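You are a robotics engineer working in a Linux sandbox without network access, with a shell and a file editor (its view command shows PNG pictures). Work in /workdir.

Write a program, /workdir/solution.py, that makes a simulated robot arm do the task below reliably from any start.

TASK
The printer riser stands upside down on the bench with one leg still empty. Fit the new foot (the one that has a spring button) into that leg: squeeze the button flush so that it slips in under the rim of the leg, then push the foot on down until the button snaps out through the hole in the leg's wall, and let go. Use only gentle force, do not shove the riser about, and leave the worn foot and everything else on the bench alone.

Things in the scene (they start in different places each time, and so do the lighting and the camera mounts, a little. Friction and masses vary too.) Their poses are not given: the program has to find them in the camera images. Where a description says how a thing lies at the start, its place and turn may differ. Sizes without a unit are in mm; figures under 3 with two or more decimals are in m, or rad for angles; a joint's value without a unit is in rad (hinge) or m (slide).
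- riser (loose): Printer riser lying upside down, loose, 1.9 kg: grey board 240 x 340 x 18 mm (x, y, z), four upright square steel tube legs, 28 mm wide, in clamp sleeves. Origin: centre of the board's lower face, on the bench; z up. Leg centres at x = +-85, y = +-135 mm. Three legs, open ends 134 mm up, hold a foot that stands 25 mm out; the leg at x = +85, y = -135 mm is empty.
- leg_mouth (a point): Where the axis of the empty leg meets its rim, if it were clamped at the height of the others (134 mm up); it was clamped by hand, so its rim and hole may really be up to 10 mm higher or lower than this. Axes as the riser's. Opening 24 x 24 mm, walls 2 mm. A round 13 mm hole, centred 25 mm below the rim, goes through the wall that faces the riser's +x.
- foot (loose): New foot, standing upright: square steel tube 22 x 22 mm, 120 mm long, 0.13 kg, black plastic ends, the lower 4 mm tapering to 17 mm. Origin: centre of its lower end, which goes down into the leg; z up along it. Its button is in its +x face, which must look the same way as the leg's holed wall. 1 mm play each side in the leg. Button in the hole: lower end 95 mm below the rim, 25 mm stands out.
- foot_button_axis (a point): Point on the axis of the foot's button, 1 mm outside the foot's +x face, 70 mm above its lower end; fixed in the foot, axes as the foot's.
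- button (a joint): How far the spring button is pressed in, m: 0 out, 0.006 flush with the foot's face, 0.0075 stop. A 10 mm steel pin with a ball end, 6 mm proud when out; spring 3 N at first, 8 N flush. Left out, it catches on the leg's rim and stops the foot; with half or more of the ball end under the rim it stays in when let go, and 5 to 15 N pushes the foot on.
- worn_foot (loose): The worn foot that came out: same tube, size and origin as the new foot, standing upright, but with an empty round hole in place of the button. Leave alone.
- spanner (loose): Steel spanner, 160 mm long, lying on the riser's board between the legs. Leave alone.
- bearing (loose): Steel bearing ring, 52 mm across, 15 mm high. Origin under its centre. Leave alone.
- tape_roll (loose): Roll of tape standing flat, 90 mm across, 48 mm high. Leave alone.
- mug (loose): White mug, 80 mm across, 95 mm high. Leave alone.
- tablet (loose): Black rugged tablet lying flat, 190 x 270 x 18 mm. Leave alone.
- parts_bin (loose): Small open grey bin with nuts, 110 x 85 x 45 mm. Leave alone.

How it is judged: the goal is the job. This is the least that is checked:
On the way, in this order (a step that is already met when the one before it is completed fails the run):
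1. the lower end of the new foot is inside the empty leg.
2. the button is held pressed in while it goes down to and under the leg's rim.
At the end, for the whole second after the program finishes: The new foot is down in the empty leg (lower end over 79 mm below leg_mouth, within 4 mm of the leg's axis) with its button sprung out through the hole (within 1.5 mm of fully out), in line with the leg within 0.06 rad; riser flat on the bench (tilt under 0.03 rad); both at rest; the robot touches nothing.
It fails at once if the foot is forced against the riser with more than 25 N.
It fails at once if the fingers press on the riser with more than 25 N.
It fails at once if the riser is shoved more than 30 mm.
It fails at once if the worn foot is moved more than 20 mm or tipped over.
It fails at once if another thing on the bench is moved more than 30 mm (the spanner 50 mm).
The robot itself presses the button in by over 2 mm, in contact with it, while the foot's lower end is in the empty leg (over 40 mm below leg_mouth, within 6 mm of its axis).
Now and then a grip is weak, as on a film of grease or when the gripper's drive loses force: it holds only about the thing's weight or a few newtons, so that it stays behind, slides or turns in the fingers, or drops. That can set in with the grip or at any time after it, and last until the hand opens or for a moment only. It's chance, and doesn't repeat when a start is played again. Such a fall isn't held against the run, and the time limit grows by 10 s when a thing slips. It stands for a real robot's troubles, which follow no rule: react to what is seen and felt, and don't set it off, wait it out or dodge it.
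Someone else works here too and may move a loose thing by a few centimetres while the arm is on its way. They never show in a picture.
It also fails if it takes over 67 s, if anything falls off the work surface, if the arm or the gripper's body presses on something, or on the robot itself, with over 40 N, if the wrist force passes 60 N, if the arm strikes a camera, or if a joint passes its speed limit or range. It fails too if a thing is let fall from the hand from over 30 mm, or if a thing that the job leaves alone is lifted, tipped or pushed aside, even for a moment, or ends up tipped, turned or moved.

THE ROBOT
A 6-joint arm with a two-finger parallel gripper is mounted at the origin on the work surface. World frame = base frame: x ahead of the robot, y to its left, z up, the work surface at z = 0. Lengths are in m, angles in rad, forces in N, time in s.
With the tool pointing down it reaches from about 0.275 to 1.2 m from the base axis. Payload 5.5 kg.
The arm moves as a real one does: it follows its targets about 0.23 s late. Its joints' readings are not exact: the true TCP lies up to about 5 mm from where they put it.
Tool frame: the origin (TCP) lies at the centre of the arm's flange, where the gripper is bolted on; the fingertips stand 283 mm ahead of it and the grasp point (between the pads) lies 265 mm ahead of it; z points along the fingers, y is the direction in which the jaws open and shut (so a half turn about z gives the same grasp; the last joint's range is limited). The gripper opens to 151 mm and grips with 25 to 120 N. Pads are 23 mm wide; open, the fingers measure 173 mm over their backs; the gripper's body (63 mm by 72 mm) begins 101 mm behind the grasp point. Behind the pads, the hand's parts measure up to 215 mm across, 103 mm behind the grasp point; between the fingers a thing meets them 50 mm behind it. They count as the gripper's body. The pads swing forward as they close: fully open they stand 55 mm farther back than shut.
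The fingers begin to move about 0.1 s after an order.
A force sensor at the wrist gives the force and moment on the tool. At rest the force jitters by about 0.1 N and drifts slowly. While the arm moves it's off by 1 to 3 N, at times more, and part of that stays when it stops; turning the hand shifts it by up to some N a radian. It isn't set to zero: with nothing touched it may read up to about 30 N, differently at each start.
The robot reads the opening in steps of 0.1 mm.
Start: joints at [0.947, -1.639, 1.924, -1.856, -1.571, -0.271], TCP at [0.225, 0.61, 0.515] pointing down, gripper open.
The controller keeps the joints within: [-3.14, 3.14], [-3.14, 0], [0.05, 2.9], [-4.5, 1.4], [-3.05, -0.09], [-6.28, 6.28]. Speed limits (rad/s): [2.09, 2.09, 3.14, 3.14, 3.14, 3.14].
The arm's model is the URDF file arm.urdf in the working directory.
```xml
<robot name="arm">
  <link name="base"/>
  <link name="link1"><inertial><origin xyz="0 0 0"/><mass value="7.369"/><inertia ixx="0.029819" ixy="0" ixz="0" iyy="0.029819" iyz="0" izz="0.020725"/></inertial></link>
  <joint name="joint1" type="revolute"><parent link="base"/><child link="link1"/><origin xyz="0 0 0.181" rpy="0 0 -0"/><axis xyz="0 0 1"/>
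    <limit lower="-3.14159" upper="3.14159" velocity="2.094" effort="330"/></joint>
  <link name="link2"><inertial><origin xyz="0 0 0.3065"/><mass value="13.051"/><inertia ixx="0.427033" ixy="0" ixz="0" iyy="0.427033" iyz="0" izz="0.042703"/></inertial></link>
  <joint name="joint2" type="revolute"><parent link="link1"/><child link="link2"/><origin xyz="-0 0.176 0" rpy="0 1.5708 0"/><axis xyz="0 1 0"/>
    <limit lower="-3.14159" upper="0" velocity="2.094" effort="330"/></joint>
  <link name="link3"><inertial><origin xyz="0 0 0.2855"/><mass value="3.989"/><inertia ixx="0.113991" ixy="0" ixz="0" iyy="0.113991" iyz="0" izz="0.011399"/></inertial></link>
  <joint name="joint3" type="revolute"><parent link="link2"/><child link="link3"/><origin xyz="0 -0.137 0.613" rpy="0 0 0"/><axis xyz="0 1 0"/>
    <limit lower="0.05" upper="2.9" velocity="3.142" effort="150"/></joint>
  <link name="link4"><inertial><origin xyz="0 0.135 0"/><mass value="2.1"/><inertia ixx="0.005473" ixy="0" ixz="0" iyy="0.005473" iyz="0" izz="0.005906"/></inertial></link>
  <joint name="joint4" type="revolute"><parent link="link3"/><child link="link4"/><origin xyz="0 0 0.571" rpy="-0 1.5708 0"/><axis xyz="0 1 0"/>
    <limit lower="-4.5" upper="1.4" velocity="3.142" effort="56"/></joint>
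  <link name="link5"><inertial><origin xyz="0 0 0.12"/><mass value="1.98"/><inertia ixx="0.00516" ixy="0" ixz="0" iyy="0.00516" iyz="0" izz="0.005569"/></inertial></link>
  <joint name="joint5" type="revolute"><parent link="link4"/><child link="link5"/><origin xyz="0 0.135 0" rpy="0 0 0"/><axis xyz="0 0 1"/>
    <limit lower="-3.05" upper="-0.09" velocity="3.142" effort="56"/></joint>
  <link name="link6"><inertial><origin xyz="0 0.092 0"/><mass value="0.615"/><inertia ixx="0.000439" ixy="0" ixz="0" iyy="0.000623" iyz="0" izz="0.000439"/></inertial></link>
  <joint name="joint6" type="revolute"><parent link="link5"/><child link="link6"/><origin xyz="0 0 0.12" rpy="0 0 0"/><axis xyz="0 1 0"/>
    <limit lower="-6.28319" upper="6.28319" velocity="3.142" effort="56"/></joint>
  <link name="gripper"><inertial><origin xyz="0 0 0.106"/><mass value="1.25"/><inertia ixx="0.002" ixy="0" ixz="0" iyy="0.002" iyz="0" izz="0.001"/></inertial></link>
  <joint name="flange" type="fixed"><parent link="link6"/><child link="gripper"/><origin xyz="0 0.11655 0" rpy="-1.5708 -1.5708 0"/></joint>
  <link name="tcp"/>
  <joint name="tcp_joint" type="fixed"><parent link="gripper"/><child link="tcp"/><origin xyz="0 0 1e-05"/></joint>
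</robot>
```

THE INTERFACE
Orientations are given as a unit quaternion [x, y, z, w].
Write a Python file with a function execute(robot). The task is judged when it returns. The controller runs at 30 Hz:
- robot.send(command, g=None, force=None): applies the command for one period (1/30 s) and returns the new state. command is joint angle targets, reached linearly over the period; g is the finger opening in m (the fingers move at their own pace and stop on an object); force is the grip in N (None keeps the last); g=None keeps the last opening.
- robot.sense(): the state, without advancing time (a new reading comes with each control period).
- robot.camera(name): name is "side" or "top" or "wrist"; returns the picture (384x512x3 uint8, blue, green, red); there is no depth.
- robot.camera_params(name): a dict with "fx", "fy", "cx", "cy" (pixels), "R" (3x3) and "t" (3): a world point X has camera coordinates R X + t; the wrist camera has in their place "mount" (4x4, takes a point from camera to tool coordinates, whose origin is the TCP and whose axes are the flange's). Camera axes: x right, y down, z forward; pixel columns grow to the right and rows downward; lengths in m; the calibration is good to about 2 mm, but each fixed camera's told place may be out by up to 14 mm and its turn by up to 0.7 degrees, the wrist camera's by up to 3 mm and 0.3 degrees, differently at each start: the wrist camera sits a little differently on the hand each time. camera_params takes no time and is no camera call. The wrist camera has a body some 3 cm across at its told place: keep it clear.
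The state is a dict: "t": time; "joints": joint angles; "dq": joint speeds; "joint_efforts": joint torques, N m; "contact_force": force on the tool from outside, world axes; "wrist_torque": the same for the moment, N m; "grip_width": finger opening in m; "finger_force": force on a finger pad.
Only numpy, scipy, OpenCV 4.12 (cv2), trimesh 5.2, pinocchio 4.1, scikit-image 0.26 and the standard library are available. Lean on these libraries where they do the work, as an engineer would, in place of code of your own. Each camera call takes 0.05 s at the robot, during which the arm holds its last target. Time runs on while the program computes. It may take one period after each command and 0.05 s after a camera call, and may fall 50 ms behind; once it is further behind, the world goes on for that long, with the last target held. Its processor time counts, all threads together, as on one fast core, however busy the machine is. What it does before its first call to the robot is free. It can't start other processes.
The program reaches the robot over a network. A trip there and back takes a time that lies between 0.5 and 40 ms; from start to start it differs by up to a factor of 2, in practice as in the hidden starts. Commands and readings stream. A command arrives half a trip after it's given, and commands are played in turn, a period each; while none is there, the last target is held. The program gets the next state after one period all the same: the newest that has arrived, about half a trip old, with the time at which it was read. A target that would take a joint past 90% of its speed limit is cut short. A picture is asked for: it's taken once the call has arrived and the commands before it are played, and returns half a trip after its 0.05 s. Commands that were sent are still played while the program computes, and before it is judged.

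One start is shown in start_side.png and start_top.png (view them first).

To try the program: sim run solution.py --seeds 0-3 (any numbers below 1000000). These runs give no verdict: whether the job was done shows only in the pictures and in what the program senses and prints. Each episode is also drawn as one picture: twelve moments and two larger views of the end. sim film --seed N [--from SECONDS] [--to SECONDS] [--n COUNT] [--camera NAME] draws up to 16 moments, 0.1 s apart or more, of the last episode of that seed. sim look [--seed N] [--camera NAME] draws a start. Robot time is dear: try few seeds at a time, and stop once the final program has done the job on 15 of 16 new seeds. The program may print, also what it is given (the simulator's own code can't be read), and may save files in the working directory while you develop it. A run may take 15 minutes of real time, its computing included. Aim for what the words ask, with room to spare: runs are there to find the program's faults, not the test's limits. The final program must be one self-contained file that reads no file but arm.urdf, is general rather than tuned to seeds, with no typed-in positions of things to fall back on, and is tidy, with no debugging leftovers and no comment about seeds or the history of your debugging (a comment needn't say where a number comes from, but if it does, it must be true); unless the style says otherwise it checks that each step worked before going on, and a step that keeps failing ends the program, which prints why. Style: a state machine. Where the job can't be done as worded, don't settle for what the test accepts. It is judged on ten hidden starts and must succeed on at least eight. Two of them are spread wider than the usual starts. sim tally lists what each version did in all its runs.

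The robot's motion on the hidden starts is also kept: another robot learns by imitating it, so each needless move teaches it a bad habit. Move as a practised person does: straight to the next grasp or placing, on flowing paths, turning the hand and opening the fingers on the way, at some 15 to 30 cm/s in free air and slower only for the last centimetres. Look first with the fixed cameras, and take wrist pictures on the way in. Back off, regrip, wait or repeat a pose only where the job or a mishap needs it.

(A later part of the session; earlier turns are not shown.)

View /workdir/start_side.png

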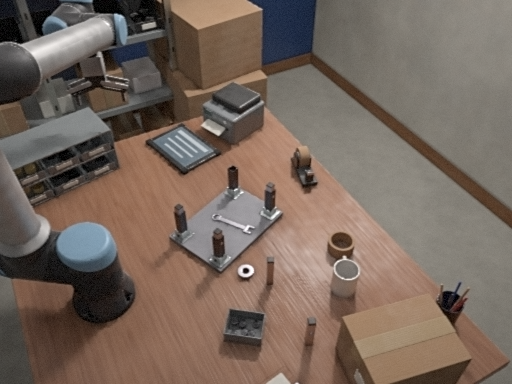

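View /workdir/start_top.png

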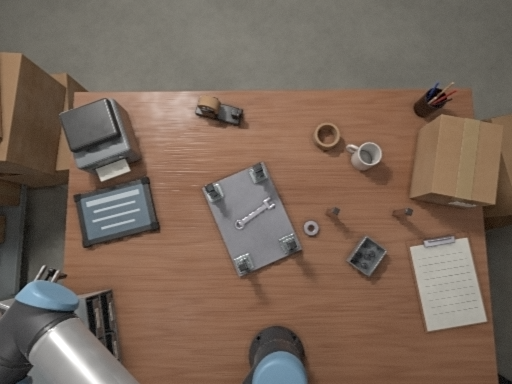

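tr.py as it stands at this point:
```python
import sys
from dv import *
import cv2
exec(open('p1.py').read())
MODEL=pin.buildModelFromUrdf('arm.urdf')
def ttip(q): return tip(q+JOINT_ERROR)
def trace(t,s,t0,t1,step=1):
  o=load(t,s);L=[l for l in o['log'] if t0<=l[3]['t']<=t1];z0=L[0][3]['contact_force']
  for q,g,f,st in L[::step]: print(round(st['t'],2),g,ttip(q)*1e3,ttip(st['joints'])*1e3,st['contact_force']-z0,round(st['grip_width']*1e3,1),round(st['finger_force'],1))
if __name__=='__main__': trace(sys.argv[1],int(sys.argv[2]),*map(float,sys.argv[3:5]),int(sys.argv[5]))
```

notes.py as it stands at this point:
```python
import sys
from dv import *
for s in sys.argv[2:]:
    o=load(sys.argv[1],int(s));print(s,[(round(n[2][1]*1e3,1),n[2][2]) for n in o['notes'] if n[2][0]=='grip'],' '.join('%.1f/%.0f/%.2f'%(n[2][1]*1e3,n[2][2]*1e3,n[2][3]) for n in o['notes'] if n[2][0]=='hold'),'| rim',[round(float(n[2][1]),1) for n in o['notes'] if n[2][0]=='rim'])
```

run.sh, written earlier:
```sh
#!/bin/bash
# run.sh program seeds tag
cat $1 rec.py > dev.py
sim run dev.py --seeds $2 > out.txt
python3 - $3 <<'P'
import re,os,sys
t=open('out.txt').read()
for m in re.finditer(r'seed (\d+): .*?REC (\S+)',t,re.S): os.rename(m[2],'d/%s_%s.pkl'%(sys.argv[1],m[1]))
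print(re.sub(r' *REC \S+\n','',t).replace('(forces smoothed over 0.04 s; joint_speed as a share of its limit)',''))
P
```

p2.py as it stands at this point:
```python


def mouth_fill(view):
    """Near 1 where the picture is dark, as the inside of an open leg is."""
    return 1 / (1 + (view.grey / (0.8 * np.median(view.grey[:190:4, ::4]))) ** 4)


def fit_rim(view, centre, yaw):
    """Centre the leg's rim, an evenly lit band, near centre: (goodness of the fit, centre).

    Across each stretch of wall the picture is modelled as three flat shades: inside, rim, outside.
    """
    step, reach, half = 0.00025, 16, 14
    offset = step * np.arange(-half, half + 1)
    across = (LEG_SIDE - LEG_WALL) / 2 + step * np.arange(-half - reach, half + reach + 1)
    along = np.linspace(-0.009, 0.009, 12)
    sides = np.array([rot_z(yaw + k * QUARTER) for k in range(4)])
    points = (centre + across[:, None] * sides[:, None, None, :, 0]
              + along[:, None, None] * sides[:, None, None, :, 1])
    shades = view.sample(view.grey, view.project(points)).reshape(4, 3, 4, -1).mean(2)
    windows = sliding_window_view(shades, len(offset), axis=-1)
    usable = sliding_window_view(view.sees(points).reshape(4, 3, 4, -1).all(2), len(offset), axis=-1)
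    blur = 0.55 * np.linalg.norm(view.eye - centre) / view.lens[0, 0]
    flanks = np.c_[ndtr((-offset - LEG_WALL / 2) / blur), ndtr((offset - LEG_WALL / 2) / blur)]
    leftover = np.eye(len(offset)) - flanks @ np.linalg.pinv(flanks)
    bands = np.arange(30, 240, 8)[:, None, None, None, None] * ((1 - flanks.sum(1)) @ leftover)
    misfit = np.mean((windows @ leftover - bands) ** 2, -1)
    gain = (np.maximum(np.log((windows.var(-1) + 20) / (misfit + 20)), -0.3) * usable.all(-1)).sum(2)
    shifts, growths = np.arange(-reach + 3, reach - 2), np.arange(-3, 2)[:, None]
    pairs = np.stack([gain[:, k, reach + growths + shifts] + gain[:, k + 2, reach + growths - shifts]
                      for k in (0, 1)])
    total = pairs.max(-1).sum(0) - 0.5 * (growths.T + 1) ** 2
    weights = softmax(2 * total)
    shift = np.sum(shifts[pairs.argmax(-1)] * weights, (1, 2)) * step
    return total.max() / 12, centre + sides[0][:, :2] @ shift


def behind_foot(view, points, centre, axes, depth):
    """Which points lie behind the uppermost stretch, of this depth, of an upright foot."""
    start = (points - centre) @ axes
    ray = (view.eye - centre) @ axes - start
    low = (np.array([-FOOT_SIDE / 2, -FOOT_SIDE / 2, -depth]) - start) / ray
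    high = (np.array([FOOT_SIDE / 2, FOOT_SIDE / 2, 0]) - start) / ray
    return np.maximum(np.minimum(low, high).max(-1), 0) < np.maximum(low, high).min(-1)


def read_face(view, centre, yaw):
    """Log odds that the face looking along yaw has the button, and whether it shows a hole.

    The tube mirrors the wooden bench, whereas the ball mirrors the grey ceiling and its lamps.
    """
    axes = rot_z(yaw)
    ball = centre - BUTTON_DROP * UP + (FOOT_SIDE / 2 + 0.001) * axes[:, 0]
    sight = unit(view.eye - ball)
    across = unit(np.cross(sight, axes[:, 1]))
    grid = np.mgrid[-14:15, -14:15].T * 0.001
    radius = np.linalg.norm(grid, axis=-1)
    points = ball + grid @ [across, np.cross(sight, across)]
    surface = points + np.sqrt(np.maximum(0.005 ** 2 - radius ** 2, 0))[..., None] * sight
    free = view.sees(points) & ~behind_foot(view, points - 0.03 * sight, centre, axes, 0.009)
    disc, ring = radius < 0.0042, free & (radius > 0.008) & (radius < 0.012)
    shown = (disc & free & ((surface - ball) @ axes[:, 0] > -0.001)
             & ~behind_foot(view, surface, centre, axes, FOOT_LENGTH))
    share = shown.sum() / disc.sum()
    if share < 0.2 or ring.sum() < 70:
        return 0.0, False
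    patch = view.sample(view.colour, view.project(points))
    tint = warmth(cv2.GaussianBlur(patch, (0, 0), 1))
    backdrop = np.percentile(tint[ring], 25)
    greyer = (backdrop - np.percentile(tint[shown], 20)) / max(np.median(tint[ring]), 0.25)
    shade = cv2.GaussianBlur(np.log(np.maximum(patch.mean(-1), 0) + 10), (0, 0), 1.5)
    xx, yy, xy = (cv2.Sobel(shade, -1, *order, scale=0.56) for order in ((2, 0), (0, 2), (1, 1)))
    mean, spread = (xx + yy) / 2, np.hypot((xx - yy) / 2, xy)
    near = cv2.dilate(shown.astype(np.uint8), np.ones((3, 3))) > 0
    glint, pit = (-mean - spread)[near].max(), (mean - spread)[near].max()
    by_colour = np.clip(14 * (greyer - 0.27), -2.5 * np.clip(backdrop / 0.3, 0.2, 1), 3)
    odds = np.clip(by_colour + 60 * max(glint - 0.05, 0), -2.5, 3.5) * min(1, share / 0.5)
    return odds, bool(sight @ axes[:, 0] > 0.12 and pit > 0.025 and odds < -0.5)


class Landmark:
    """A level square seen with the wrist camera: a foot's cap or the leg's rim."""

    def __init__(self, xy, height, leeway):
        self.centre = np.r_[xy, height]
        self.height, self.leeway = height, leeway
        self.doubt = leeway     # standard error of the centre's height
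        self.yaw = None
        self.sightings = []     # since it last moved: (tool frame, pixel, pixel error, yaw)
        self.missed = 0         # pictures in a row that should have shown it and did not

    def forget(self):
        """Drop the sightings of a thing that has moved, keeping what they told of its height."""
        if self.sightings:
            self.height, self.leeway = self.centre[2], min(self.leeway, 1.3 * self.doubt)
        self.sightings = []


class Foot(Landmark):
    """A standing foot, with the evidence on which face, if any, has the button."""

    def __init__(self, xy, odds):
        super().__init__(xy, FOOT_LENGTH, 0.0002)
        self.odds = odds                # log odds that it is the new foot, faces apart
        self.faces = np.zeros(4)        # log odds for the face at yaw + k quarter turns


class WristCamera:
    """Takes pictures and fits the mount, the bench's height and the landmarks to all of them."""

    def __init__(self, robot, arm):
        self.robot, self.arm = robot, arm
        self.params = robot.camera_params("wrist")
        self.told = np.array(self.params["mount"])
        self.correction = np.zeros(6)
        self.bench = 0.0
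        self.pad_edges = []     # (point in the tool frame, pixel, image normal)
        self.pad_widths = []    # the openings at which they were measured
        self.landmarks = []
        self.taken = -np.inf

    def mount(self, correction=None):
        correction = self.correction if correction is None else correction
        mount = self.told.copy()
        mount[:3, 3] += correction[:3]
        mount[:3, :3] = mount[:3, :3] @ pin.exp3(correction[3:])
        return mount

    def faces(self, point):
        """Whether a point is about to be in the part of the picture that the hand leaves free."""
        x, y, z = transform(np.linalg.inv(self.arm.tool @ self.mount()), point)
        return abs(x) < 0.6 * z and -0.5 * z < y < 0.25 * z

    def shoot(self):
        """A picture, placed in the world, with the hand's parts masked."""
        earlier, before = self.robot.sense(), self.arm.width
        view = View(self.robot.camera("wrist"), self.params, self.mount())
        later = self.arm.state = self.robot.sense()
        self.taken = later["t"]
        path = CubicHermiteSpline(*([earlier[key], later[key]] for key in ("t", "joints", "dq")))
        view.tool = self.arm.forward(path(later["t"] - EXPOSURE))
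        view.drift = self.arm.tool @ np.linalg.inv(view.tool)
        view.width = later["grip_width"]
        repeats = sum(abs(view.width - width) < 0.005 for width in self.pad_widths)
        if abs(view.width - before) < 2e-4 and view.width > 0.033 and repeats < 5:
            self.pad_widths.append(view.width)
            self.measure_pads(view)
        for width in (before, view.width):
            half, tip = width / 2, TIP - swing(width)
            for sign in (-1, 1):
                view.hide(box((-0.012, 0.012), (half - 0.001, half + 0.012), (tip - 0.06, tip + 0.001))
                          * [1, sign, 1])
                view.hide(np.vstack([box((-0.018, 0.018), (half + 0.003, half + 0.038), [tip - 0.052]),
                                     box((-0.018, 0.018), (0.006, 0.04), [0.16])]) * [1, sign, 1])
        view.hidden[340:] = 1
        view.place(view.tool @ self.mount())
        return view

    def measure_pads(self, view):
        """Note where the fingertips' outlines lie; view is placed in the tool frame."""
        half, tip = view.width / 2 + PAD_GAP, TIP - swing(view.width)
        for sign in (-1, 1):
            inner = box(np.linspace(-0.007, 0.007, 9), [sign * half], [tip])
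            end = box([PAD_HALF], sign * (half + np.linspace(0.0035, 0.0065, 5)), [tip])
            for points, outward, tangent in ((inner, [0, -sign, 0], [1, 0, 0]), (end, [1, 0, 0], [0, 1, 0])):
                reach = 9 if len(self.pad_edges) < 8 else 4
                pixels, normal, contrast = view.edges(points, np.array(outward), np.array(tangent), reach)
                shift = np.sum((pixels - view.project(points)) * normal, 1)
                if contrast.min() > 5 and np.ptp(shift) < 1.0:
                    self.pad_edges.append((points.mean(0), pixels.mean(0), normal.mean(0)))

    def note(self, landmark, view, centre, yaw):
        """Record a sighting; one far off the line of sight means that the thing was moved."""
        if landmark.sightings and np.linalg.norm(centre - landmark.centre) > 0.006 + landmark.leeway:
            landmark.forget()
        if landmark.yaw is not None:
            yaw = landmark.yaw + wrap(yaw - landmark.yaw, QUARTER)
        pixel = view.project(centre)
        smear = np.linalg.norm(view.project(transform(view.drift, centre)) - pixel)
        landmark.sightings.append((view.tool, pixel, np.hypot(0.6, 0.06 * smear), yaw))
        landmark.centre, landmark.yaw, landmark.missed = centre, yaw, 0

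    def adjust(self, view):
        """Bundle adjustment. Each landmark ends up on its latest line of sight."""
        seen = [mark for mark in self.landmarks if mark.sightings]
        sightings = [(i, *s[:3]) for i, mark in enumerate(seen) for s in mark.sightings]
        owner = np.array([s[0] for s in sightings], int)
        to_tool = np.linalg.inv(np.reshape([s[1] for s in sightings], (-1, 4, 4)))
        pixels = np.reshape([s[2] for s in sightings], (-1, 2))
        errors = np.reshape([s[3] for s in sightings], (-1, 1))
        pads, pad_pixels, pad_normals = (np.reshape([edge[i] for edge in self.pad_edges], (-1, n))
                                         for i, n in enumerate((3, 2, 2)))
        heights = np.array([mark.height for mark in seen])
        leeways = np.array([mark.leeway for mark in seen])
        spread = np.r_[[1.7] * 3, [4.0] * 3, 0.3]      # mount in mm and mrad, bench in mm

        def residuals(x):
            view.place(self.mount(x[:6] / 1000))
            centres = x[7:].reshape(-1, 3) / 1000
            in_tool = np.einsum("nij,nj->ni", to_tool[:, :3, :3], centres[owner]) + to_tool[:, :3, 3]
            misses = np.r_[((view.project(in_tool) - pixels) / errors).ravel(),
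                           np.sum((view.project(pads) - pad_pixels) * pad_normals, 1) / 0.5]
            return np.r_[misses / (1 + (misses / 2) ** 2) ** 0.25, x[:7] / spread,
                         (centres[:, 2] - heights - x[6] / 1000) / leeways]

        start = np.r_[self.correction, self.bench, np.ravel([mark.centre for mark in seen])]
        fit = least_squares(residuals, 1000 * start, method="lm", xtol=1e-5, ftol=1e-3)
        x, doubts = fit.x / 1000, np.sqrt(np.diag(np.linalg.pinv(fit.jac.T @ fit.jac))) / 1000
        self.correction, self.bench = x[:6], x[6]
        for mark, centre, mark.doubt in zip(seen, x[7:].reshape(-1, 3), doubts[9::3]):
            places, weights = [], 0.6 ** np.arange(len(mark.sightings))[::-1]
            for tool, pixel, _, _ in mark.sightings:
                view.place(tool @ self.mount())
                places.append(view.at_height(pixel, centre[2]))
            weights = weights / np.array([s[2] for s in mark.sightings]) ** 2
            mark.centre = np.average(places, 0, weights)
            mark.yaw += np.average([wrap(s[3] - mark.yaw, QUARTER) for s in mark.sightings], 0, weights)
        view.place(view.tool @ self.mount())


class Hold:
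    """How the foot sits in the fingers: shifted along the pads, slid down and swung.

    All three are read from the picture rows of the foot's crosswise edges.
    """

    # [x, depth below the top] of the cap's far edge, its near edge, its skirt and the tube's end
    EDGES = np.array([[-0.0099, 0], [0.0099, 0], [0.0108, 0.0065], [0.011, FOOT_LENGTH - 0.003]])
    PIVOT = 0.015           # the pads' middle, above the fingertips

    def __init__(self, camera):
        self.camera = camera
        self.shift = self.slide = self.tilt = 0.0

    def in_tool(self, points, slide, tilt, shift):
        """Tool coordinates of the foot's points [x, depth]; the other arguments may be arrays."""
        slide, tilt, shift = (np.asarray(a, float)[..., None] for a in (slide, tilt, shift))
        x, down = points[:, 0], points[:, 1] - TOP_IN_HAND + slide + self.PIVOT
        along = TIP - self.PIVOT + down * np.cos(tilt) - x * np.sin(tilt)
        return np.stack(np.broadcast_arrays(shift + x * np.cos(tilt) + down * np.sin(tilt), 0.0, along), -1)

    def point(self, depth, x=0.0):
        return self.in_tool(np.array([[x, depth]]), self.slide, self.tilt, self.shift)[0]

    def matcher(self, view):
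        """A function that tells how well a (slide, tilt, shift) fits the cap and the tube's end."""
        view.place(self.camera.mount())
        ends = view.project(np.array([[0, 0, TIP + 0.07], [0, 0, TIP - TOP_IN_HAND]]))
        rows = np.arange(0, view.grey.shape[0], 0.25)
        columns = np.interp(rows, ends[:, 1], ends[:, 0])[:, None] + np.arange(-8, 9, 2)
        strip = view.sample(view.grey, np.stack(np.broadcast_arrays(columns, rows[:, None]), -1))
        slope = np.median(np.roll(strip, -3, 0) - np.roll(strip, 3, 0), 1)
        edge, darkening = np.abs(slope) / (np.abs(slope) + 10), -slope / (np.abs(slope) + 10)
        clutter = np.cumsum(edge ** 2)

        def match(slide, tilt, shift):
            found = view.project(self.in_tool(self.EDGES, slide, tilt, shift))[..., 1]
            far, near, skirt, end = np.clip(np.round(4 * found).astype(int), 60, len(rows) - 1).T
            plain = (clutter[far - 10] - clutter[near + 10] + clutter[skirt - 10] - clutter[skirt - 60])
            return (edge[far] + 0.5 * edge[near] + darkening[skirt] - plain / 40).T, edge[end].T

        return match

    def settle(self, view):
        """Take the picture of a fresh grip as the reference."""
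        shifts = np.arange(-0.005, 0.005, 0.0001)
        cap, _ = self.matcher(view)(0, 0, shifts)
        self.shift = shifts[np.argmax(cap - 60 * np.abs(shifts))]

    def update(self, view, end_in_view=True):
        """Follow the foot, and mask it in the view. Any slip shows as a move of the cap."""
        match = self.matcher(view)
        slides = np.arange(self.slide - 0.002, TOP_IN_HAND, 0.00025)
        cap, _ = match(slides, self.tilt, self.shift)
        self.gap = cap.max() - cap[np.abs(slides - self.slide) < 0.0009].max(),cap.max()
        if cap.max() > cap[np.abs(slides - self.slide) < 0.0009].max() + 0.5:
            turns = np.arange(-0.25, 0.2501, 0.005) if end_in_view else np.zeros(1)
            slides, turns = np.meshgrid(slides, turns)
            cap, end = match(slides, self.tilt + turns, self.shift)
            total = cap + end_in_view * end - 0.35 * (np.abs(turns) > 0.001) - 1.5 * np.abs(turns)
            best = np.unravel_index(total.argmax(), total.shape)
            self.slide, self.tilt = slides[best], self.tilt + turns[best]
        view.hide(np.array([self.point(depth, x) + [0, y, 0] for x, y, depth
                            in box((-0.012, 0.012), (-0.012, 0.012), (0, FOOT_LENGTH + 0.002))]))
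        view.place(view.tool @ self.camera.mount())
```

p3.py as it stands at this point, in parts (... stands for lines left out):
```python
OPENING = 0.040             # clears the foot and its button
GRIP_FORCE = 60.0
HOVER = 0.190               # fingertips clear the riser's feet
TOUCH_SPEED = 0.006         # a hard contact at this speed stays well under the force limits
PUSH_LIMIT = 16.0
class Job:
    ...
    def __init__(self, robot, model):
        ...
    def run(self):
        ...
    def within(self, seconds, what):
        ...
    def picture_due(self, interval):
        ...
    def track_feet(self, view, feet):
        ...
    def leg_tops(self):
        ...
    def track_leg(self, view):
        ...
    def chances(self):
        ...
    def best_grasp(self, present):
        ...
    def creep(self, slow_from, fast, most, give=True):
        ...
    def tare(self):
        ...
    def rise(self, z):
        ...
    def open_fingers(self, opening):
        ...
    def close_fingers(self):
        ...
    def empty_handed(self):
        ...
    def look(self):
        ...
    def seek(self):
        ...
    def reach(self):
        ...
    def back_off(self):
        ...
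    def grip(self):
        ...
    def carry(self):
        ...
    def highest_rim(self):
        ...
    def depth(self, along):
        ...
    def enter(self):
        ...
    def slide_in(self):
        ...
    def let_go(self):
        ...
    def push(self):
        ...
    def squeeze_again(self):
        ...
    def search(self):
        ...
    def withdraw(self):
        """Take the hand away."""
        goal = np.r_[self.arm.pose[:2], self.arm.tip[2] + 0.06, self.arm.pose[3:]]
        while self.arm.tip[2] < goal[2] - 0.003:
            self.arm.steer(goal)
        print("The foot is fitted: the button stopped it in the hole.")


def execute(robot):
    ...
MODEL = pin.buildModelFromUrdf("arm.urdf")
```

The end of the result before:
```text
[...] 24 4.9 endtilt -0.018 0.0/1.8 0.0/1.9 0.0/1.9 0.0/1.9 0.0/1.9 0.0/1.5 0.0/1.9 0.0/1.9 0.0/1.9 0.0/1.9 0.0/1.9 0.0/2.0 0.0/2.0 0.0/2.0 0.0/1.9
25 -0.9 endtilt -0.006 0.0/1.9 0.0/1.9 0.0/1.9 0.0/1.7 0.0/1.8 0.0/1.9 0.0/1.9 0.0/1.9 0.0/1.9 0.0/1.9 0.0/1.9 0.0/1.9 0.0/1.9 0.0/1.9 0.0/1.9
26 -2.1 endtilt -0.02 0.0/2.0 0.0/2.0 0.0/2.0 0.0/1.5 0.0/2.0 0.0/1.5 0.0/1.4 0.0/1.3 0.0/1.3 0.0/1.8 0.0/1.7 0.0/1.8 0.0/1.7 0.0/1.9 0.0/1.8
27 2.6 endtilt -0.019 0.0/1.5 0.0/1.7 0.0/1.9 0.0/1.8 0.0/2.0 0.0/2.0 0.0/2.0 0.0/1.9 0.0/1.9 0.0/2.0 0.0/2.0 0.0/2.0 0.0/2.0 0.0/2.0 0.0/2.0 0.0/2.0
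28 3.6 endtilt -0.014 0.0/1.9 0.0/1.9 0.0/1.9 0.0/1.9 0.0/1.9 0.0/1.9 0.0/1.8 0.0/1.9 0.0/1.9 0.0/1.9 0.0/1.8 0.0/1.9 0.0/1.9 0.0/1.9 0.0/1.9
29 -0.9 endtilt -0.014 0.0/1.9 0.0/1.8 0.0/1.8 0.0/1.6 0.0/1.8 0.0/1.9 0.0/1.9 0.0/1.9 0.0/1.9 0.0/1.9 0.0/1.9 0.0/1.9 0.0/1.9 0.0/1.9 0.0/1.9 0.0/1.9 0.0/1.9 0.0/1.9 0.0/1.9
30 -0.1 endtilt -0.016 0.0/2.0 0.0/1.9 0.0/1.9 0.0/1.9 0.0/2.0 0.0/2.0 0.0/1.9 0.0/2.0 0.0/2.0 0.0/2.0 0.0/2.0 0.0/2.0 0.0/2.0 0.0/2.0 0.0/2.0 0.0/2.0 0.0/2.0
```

```bash
cd /workdir; python3 - <<'E'
s=open('p2.py').read()
s=s.replace("        self.gap = cap.max() - cap[np.abs(slides - self.slide) < 0.0009].max(),cap.max()\n","        tl=np.arange(-.04,.04,.002);self.gap = cap.max() - cap[np.abs(slides - self.slide) < 0.0009].max(),tl[match(self.slide,tl,self.shift)[1].argmax()]\n")
open('p2.py','w').write(s)
E
cat p1.py p2.py p3.py > v.py; ./run.sh v.py 31-42 e | grep -v drawn > o.txt
cat > summ.py <<'E'
import re,sys
t=open('o.txt').read()
for b in re.split(r'\n(?=seed )',t):
    b=b.replace('peaks :','').replace('printed:','').replace(' s of it while the program computed','c').replace('The foot is fitted: the button stopped it in the hole.','OK')
    print(re.sub(r'(\d) s  ',r'\1:',b).replace('\n',' ').replace('     ',' ').replace('  ',' '))
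E
python3 summ.py
cat > notes.py <<'E'
import sys
from tr import *
for s in sys.argv[2:]:
    o=load(sys.argv[1],int(s));H=[n[2] for n in o['notes'] if n[2][0]=='hold']
    if not H: continue
    L=[l for l in o['log'] if l[1]==0 and .018<l[3]['grip_width']<.023];zs=np.array([ttip(l[0])[2] for l in L]);zr=zs[-1]
    k=[i for i in range(len(L)) if zs[i]>zr+.074][-1];T=fk(L[k][0]);F=np.array([l[3]['contact_force'] for l in L[k:-12]]);F=(F-F[0])@T[:3,:3]
    print(s,'shift',[round(float(n[2][1])*1e3,1) for n in o['notes'] if n[2][0]=='grip'],'slide',round(max(h[1] for h in H)*1e3,1),'gap',round(max(h[3] for h in H),2),'endtilt',np.median([h[4] for h in H[2:8]]).round(3),'give',((ttip(L[-12][0])-ttip(L[k][0]))@T[:3,:3])[:2]*1e3,'F',F[np.abs(F).argmax(0),[0,1,2]].round(1),'rim',[round(float(n[2][1]),1) for n in o['notes'] if n[2][0]=='rim'])
E
python3 notes.py e $(seq 31 42)
```

```text
seed 31: ran (30.39 s, 0.12c)  {'wrist_N': 11.36, 'joint_speed': 0.43}; upsets: ['foot was moved 18 mm at 3.6 s'] 0.0:look  0.0:seek  5.3:reach  7.5:grip  7.9:carry 10.7:enter 13.7:slide_in rim vis 134.7 +- 4.5 touch 146.5 [-0.3 0.7 7.2] 3.0 16.8:let_go 17.9:push 20.1:squeeze_again 22.4:slide_in rim vis 137.0 +- 4.5 touch 138.0 [-3.8 2.8 9.1] 0.0 23.4:let_go 24.5:push end 22.0 28.2:withdraw OK
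seed 32: ran (32.34 s, 0.12c)  {'wrist_N': 14.66, 'joint_speed': 0.7} 0.0:look  0.0:seek  5.4:reach  7.5:grip  7.8:carry 13.3:enter 15.9:slide_in rim vis 134.6 +- 5.9 touch 148.7 [-0.2 -0.1 5.8] 5.2 18.9:let_go 19.9:push 22.1:squeeze_again 24.3:slide_in rim vis 137.2 +- 5.9 touch 138.1 [-5.6 -1.2 12.7] 0.0 25.4:let_go 26.5:push end 22.1 30.2:withdraw OK
seed 33: ran (24.12 s, 0.11c)  {'wrist_N': 17.94, 'joint_speed': 0.51}; upsets: ['foot was moved 18 mm at 5.2 s'] 0.0:look  0.0:seek  5.1:reach  7.6:grip  8.0:carry 12.1:enter 13.6:slide_in rim vis 138.4 +- 1.6 touch 136.1 [-7. -0.4 15.2] 0.0 17.1:let_go 18.2:push end 22.1 22.0:withdraw OK
seed 34: ran (28.21 s, 0.13c)  {'wrist_N': 11.25, 'joint_speed': 0.61} 0.0:look  0.0:seek  7.1:reach  9.2:grip  9.6:carry 14.6:enter 17.4:slide_in rim vis 133.4 +- 5.9 touch 134.1 [-4.5 -1.3 11.7] 0.0 21.2:let_go 22.3:push end 22.0 26.1:withdraw OK
seed 35: ran (30.64 s, 0.16c)  {'wrist_N': 14.61, 'joint_speed': 0.7}; upsets: ['foot was moved 22 mm at 4.0 s'] 0.0:look  0.0:seek  4.7:reach  7.4:grip  7.8:carry 12.1:enter 13.5:slide_in rim vis 130.1 +- 1.3 touch 135.9 [-0.8 0.2 6.9] 2.8 16.8:let_go 17.9:push 20.3:squeeze_again 22.6:slide_in rim vis 125.4 +- 1.3 touch 126.3 [-5.2 1.1 12.1] 0.0 23.6:let_go 24.7:push end 22.2 28.5:withdraw OK
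seed 36: ran (24.44 s, 0.12c)  {'wrist_N': 13.45, 'joint_speed': 0.44} 0.0:look  0.0:seek  6.4:reach  8.5:grip  8.9:carry 12.6:enter 14.0:slide_in rim vis 140.0 +- 1.3 touch 138.0 [-4.1 2.5 12. ] 0.0 17.4:let_go 18.5:push end 22.1 22.3:withdraw OK
seed 37: ran (26.22 s, 0.11c)  {'wrist_N': 14.16, 'joint_speed': 0.47} 0.0:look  0.0:seek  5.5:reach  7.8:grip  8.2:carry 12.3:enter 14.9:slide_in rim vis 132.9 +- 4.2 touch 130.7 [-6.2 -0.5 14.2] 0.0 19.2:let_go 20.3:push end 22.2 24.1:withdraw OK
seed 38: ran (26.47 s, 0.13c)  {'wrist_N': 13.9, 'joint_speed': 0.5}; upsets: ['foot was moved 34 mm at 4.5 s'] 0.0:look  0.0:seek  7.6:reach  9.8:grip 10.2:carry 15.1:enter 16.8:slide_in rim vis 139.9 +- 2.7 touch 143.1 [-6.1 -2.1 10.5] 0.0 19.4:let_go 20.5:push end 22.1 24.3:withdraw OK
seed 39: ran (22.78 s, 0.13c)  {'wrist_N': 17.98, 'joint_speed': 0.42} 0.0:look  0.0:seek  4.2:reach  6.3:grip  6.7:carry 10.8:enter 12.5:slide_in rim vis 137.6 +- 1.9 touch 144.4 [-1.4 -1.7 8.2] 1.0 14.7:let_go 15.8:push Stopped: the button did not snap into the hole
seed 40: ran (27.35 s, 0.1c)  {'wrist_N': 19.38, 'joint_speed': 0.52} 0.0:look  0.0:seek  7.7:reach  9.8:grip 10.2:carry 15.5:enter 16.8:slide_in rim vis 141.8 +- 1.3 touch 138.1 [-6.7 -0.4 16.6] 0.0 20.4:let_go 21.5:push end 22.2 25.2:withdraw OK
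seed 41: ran (25.11 s, 0.11c)  {'wrist_N': 12.38, 'joint_speed': 0.53}; upsets: ['foot was moved 15 mm at 3.7 s'] 0.0:look  0.0:seek  4.4:reach  6.8:grip  7.2:carry 12.5:enter 14.2:slide_in rim vis 136.0 +- 2.0 touch 133.4 [-4.5 -2.3 12.5] 0.0 18.1:let_go 19.2:push end 22.0 22.9:withdraw OK
seed 42: ran (26.33 s, 0.12c)  {'wrist_N': 14.0, 'joint_speed': 0.71} 0.0:look  0.0:seek  6.3:reach  8.0:grip  8.4:carry 12.5:enter 14.6:slide_in rim vis 129.0 +- 3.1 touch 126.3 [-6.8 -0.1 13.1] 0.0 19.3:let_go 20.4:push end 22.0 24.2:withdraw OK 12 run 
Traceback (most recent call last):
  File "/workdir/notes.py", line 7, in <module>
    k=[i for i in range(len(L)) if zs[i]>zr+.074][-1];T=fk(L[k][0]);F=np.array([l[3]['contact_force'] for l in L[k:-12]]);F=(F-F[0])@T[:3,:3]
      ~~~~~~~~~~~~~~~~~~~~~~~~~~~~~~~~~~~~~~~~~~~^^^^
IndexError: list index out of range
```

```bash
cd /workdir; sed -i 's/zs\[i\]>zr+.074\]\[-1\]/zs[i]>zr+.07][-1]/' notes.py; python3 notes.py e 33 34 36 37 38 40 41 42; python3 - <<'E'
from tr import *
for s in (31,32,35,39):
    o=load('e',s)
    print(s,' '.join('%.1f:%.1f/%.0f(%.1f,w%.1f,f%.0f)'%(o['pics'][n[1]-1]['b']['t'],n[2][1]*1e3,n[2][2]*1e3,n[2][3],o['pics'][n[1]-1]['b']['grip_width']*1e3,o['pics'][n[1]-1]['b']['finger_force']) for n in o['notes'] if n[2][0]=='hold'))
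trace('e',39,13.7,15.0,2);trace('e',39,15.8,21,4)
rows=[]
for s in (31,32,39):
    o=load('e',s);k=[n for n in o['notes'] if n[2][0]=='grip'][0][1]-1
    P=o['pics'][k:k+20];P+=[P[-1]]*(20-len(P))
    rows.append(np.hstack([cv2.resize(p['im'][150:290,268:292],None,fx=4,fy=4,interpolation=cv2.INTER_CUBIC) for p in P]))
cv2.imwrite('m.png',np.vstack(rows))
E
```

View /workdir/m.png

```text
31 8.4:3.0/0(1.6,w20.1,f70) 8.8:3.0/0(0.0,w20.1,f70) 9.2:3.0/0(0.3,w20.1,f70) 9.5:3.0/0(0.0,w20.1,f70) 9.7:3.0/0(0.1,w20.1,f70) 10.0:3.0/0(0.1,w20.1,f70) 10.4:3.0/0(0.0,w20.1,f70) 13.8:3.0/0(0.1,w20.1,f70) 14.2:3.0/0(0.0,w20.1,f70) 14.6:3.0/0(0.1,w20.1,f70) 14.9:3.0/0(0.1,w20.1,f70)
32 8.3:0.0/0(0.0,w20.1,f60) 8.7:0.0/0(0.0,w20.1,f60) 9.2:0.0/0(0.0,w20.1,f60) 9.6:0.0/0(0.0,w20.1,f60) 10.0:0.0/0(0.0,w20.1,f60) 10.5:0.0/0(0.0,w20.1,f60) 10.9:0.0/0(0.0,w20.1,f60) 11.2:0.0/0(0.0,w20.1,f60) 11.5:0.0/0(0.0,w20.1,f60) 11.8:0.0/0(0.0,w20.1,f61) 12.1:5.2/0(1.4,w20.0,f65) 12.3:5.2/0(0.0,w20.0,f65) 12.6:5.2/0(0.0,w20.0,f65) 13.0:5.2/0(0.0,w20.0,f65) 16.0:5.2/0(0.0,w20.0,f65) 16.4:5.2/0(0.0,w20.0,f65) 16.7:5.2/0(0.0,w20.0,f65)
35 8.3:0.0/0(0.0,w20.3,f60) 8.7:0.0/0(0.0,w20.3,f60) 9.2:0.0/0(0.0,w20.3,f60) 9.6:2.8/0(1.4,w20.0,f66) 10.0:2.8/0(0.0,w20.0,f66) 10.3:2.8/0(0.0,w20.0,f66) 10.6:2.8/0(0.0,w20.0,f66) 10.9:2.8/0(0.0,w20.0,f66) 11.2:2.8/0(0.0,w20.0,f66) 11.6:2.8/0(0.0,w20.0,f66) 12.0:2.8/0(0.0,w20.0,f66) 13.6:2.8/0(0.0,w20.0,f66) 14.0:2.8/0(0.0,w20.0,f66) 14.3:2.8/0(0.0,w20.0,f66) 14.7:2.8/0(0.0,w20.0,f66)
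39 7.1:1.0/-25(1.2,w20.1,f69) 7.5:1.0/-25(0.0,w20.1,f69) 8.0:1.0/-25(0.0,w20.1,f69) 8.4:1.0/-25(0.0,w20.1,f69) 8.8:1.0/-25(0.0,w20.1,f69) 9.3:1.0/-25(0.0,w20.1,f69) 9.6:1.0/-25(0.0,w20.1,f69) 9.9:1.0/-25(0.0,w20.1,f69) 10.1:1.0/-25(0.0,w20.1,f69) 10.6:1.0/-25(0.0,w20.1,f69) 12.6:1.0/-25(0.0,w20.1,f69) 13.0:1.0/-25(0.0,w20.1,f69) 13.3:1.0/-25(0.0,w20.1,f69) 13.7:1.0/-25(0.0,w20.1,f69) 14.1:1.0/-25(0.0,w20.1,f69)
13.73 0.0 [424.99 287.61 159.77] [425.   287.51 167.41] [0. 0. 0.] 20.1 69.4
13.8 0.0 [424.99 287.61 156.77] [424.94 287.48 164.99] [ 0.17 -0.65 -0.19] 20.1 69.4
13.87 0.0 [424.99 287.6  153.77] [424.98 287.49 162.9 ] [ 0.31 -0.33  0.26] 20.1 69.4
13.93 0.0 [424.99 287.59 150.77] [425.01 287.5  160.6 ] [ 0.35 -0.34 -0.01] 20.1 69.4
14.0 0.0 [424.99 287.59 147.77] [425.01 287.51 158.04] [ 0.26 -0.01 -0.22] 20.1 69.4
14.13 0.0 [425.   287.58 145.5 ] [424.97 287.48 152.61] [ 0.41 -0.08 -0.61] 20.1 69.4
14.2 0.0 [425.   287.57 144.25] [424.94 287.47 150.48] [ 0.28 -0.57 -0.29] 20.1 69.4
14.27 0.0 [425.01 287.56 143.85] [424.96 287.46 148.57] [ 0.57 -0.52 -0.1 ] 20.1 69.4
14.33 0.0 [425.01 287.55 143.45] [424.95 287.46 146.9 ] [ 0.19 -0.41 -0.28] 20.1 69.4
14.4 0.0 [425.02 287.54 143.05] [424.93 287.45 145.63] [ 0.5  -0.21 -0.68] 20.1 69.4
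14.47 0.0 [425.02 287.53 142.65] [424.94 287.45 144.72] [ 0.43 -0.14  0.07] 20.1 69.4
14.53 0.0 [425.02 287.53 142.25] [424.99 287.45 144.04] [-0.39 -0.55  3.19] 20.1 70.1
14.6 0.0 [425.02 287.52 143.26] [425.17 287.49 143.7 ] [-1.12 -0.69  7.06] 20.1 70.9
14.67 0.0 [425.01 287.5  143.01] [425.31 287.53 143.56] [-1.68 -0.71  8.17] 20.1 71.0
14.73 0.03 [425.   287.49 143.85] [425.34 287.54 143.54] [-1.58 -0.74  8.17] 20.1 71.0
14.8 0.03 [425.   287.49 143.85] [425.36 287.54 143.54] [-1.55 -0.68  8.05] 20.1 71.0
14.87 0.03 [425.   287.49 143.85] [425.32 287.58 143.59] [0.37 0.84 2.65] 26.5 0.3
14.93 0.03 [425.   287.49 146.85] [425.08 287.52 143.57] [-0.16  0.47  1.18] 30.0 0.0
15.0 0.03 [425.   287.49 153.85] [424.96 287.5  143.76] [-0.01  0.12  0.87] 30.0 0.0
15.8 0.0 [425.   287.49 200.17] [425.09 287.51 199.36] [0. 0. 0.] 13.1 0.0
15.93 0.0 [425.   287.49 199.37] [425.04 287.5  199.9 ] [-0.14  0.17  0.17] 0.0 0.0
16.07 0.0 [425.   287.49 198.57] [425.02 287.49 199.73] [-0.01 -0.04  0.24] -0.0 0.0
16.2 0.0 [425.   287.49 197.77] [425.01 287.49 199.14] [ 0.03 -0.09  0.13] -0.0 0.0
16.33 0.0 [425.   287.49 196.97] [425.   287.49 198.41] [-0.11 -0.05  0.37] 0.0 0.0
16.47 0.0 [425.   287.49 196.17] [425.   287.49 197.63] [-0.04 -0.1   0.23] -0.0 0.0
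16.6 0.0 [425.   287.49 195.37] [424.99 287.49 196.82] [0.14 0.1  0.21] -0.0 0.0
16.73 0.0 [425.   287.49 194.57] [425.   287.49 196.03] [ 0.29 -0.13  0.14] 0.0 0.0
16.87 0.0 [425.   287.49 193.77] [425.   287.49 195.23] [ 0.03 -0.05  0.17] 0.0 0.0
17.0 0.0 [425.   287.49 192.97] [425.   287.49 194.44] [ 0.18 -0.11  0.23] -0.0 0.0
17.13 0.0 [425.   287.49 192.17] [424.99 287.49 193.63] [ 0.26 -0.04  0.19] 0.0 0.0
17.27 0.0 [425.   287.49 191.37] [424.99 287.49 192.82] [ 0.19 -0.17  0.07] 0.0 0.0
17.4 0.0 [425.   287.49 190.57] [425.   287.48 192.03] [0.17 0.21 0.03] -0.0 0.0
17.53 0.0 [425.   287.49 189.77] [425.   287.49 191.23] [-0.03 -0.06  0.11] 0.0 0.0
17.67 0.0 [425.   287.49 188.97] [425.   287.48 190.43] [ 0.07 -0.09  0.23] 0.0 0.0
17.8 0.0 [425.   287.49 187.17] [425.02 287.5  189.67] [ 0.02 -0.24  1.94] 0.0 0.8
17.93 0.0 [425.   287.49 187.8 ] [425.28 287.57 188.92] [-2.56 -1.18 10.77] 0.0 5.2
18.07 0.0 [425.   287.49 187.38] [425.43 287.59 188.69] [-4.08 -1.82 13.06] 0.0 6.3
18.2 0.0 [425.   287.49 187.21] [425.52 287.58 188.52] [-4.3  -2.64 14.1 ] 0.0 6.8
18.33 0.0 [425.   287.49 186.97] [425.54 287.55 188.29] [-4.66 -2.69 14.62] 0.0 7.1
18.47 0.0 [425.   287.49 186.81] [425.56 287.56 188.14] [-5.23 -2.88 16.22] 0.0 7.9
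18.6 0.0 [425.   287.49 186.69] [425.61 287.57 188.02] [-5.46 -3.03 15.96] 0.0 7.6
18.73 0.0 [425.   287.49 186.13] [425.24 287.51 187.28] [-2.06 -1.08  6.48] 0.0 2.9
18.87 0.0 [425.   287.49 185.63] [425.2  287.51 186.86] [-1.92 -0.93  5.94] 0.0 2.8
19.0 0.0 [425.   287.49 185.07] [425.12 287.5  186.27] [-1.64 -0.88  4.61] 0.0 2.1
19.13 0.0 [425.   287.49 184.49] [425.08 287.48 185.68] [-1.19 -0.86  3.78] 0.0 1.7
19.27 0.0 [425.   287.49 182.78] [425.04 287.48 185.07] [-0.93 -0.51  2.57] 0.0 0.9
19.4 0.0 [425.   287.49 178.78] [425.05 287.47 184.05] [-1.43 -0.88  2.99] 0.0 1.1
19.53 0.0 [425.   287.49 174.78] [425.   287.44 181.45] [-1.98 -1.38  3.27] 0.0 1.3
19.67 0.0 [425.   287.49 171.46] [424.96 287.43 177.9 ] [-0.85 -1.18  2.92] 0.0 1.2
19.8 0.0 [425.   287.49 170.65] [424.93 287.43 174.32] [-0.64 -0.68  2.22] 0.0 0.9
19.93 0.0 [425.   287.49 169.85] [424.99 287.47 172.09] [-0.27 -0.48  1.11] 0.0 0.4
20.07 0.0 [425.   287.49 169.05] [425.   287.47 170.78] [-0.46 -0.35  1.04] 0.0 0.3
20.2 0.0 [425.   287.49 168.25] [425.01 287.48 169.81] [-0.25 -0.29  0.97] 0.0 0.2
20.33 0.0 [425.   287.49 167.45] [425.02 287.48 168.97] [-0.53 -0.13  1.57] 0.0 0.6
20.47 0.0 [425.   287.49 166.65] [425.01 287.48 168.14] [-0.02 -0.16  0.7 ] 0.0 0.1
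20.6 0.0 [425.   287.49 165.85] [425.01 287.49 167.32] [ 0.15 -0.13  0.48] 0.0 0.1
20.73 0.0 [425.   287.49 165.05] [425.   287.48 166.51] [ 0.18 -0.25  0.82] 0.0 0.0
20.87 0.0 [425.   287.49 164.25] [425.   287.48 165.71] [ 0.03 -0.18  0.68] 0.0 0.0
21.0 0.0 [425.   287.49 163.45] [425.   287.49 164.91] [ 0.06 -0.01  0.5 ] 0.0 0.0
Traceback (most recent call last):
  File "/workdir/notes.py", line 7, in <module>
    k=[i for i in range(len(L)) if zs[i]>zr+.07][-1];T=fk(L[k][0]);F=np.array([l[3]['contact_force'] for l in L[k:-12]]);F=(F-F[0])@T[:3,:3]
      ~~~~~~~~~~~~~~~~~~~~~~~~~~~~~~~~~~~~~~~~~~^^^^
IndexError: list index out of range
```

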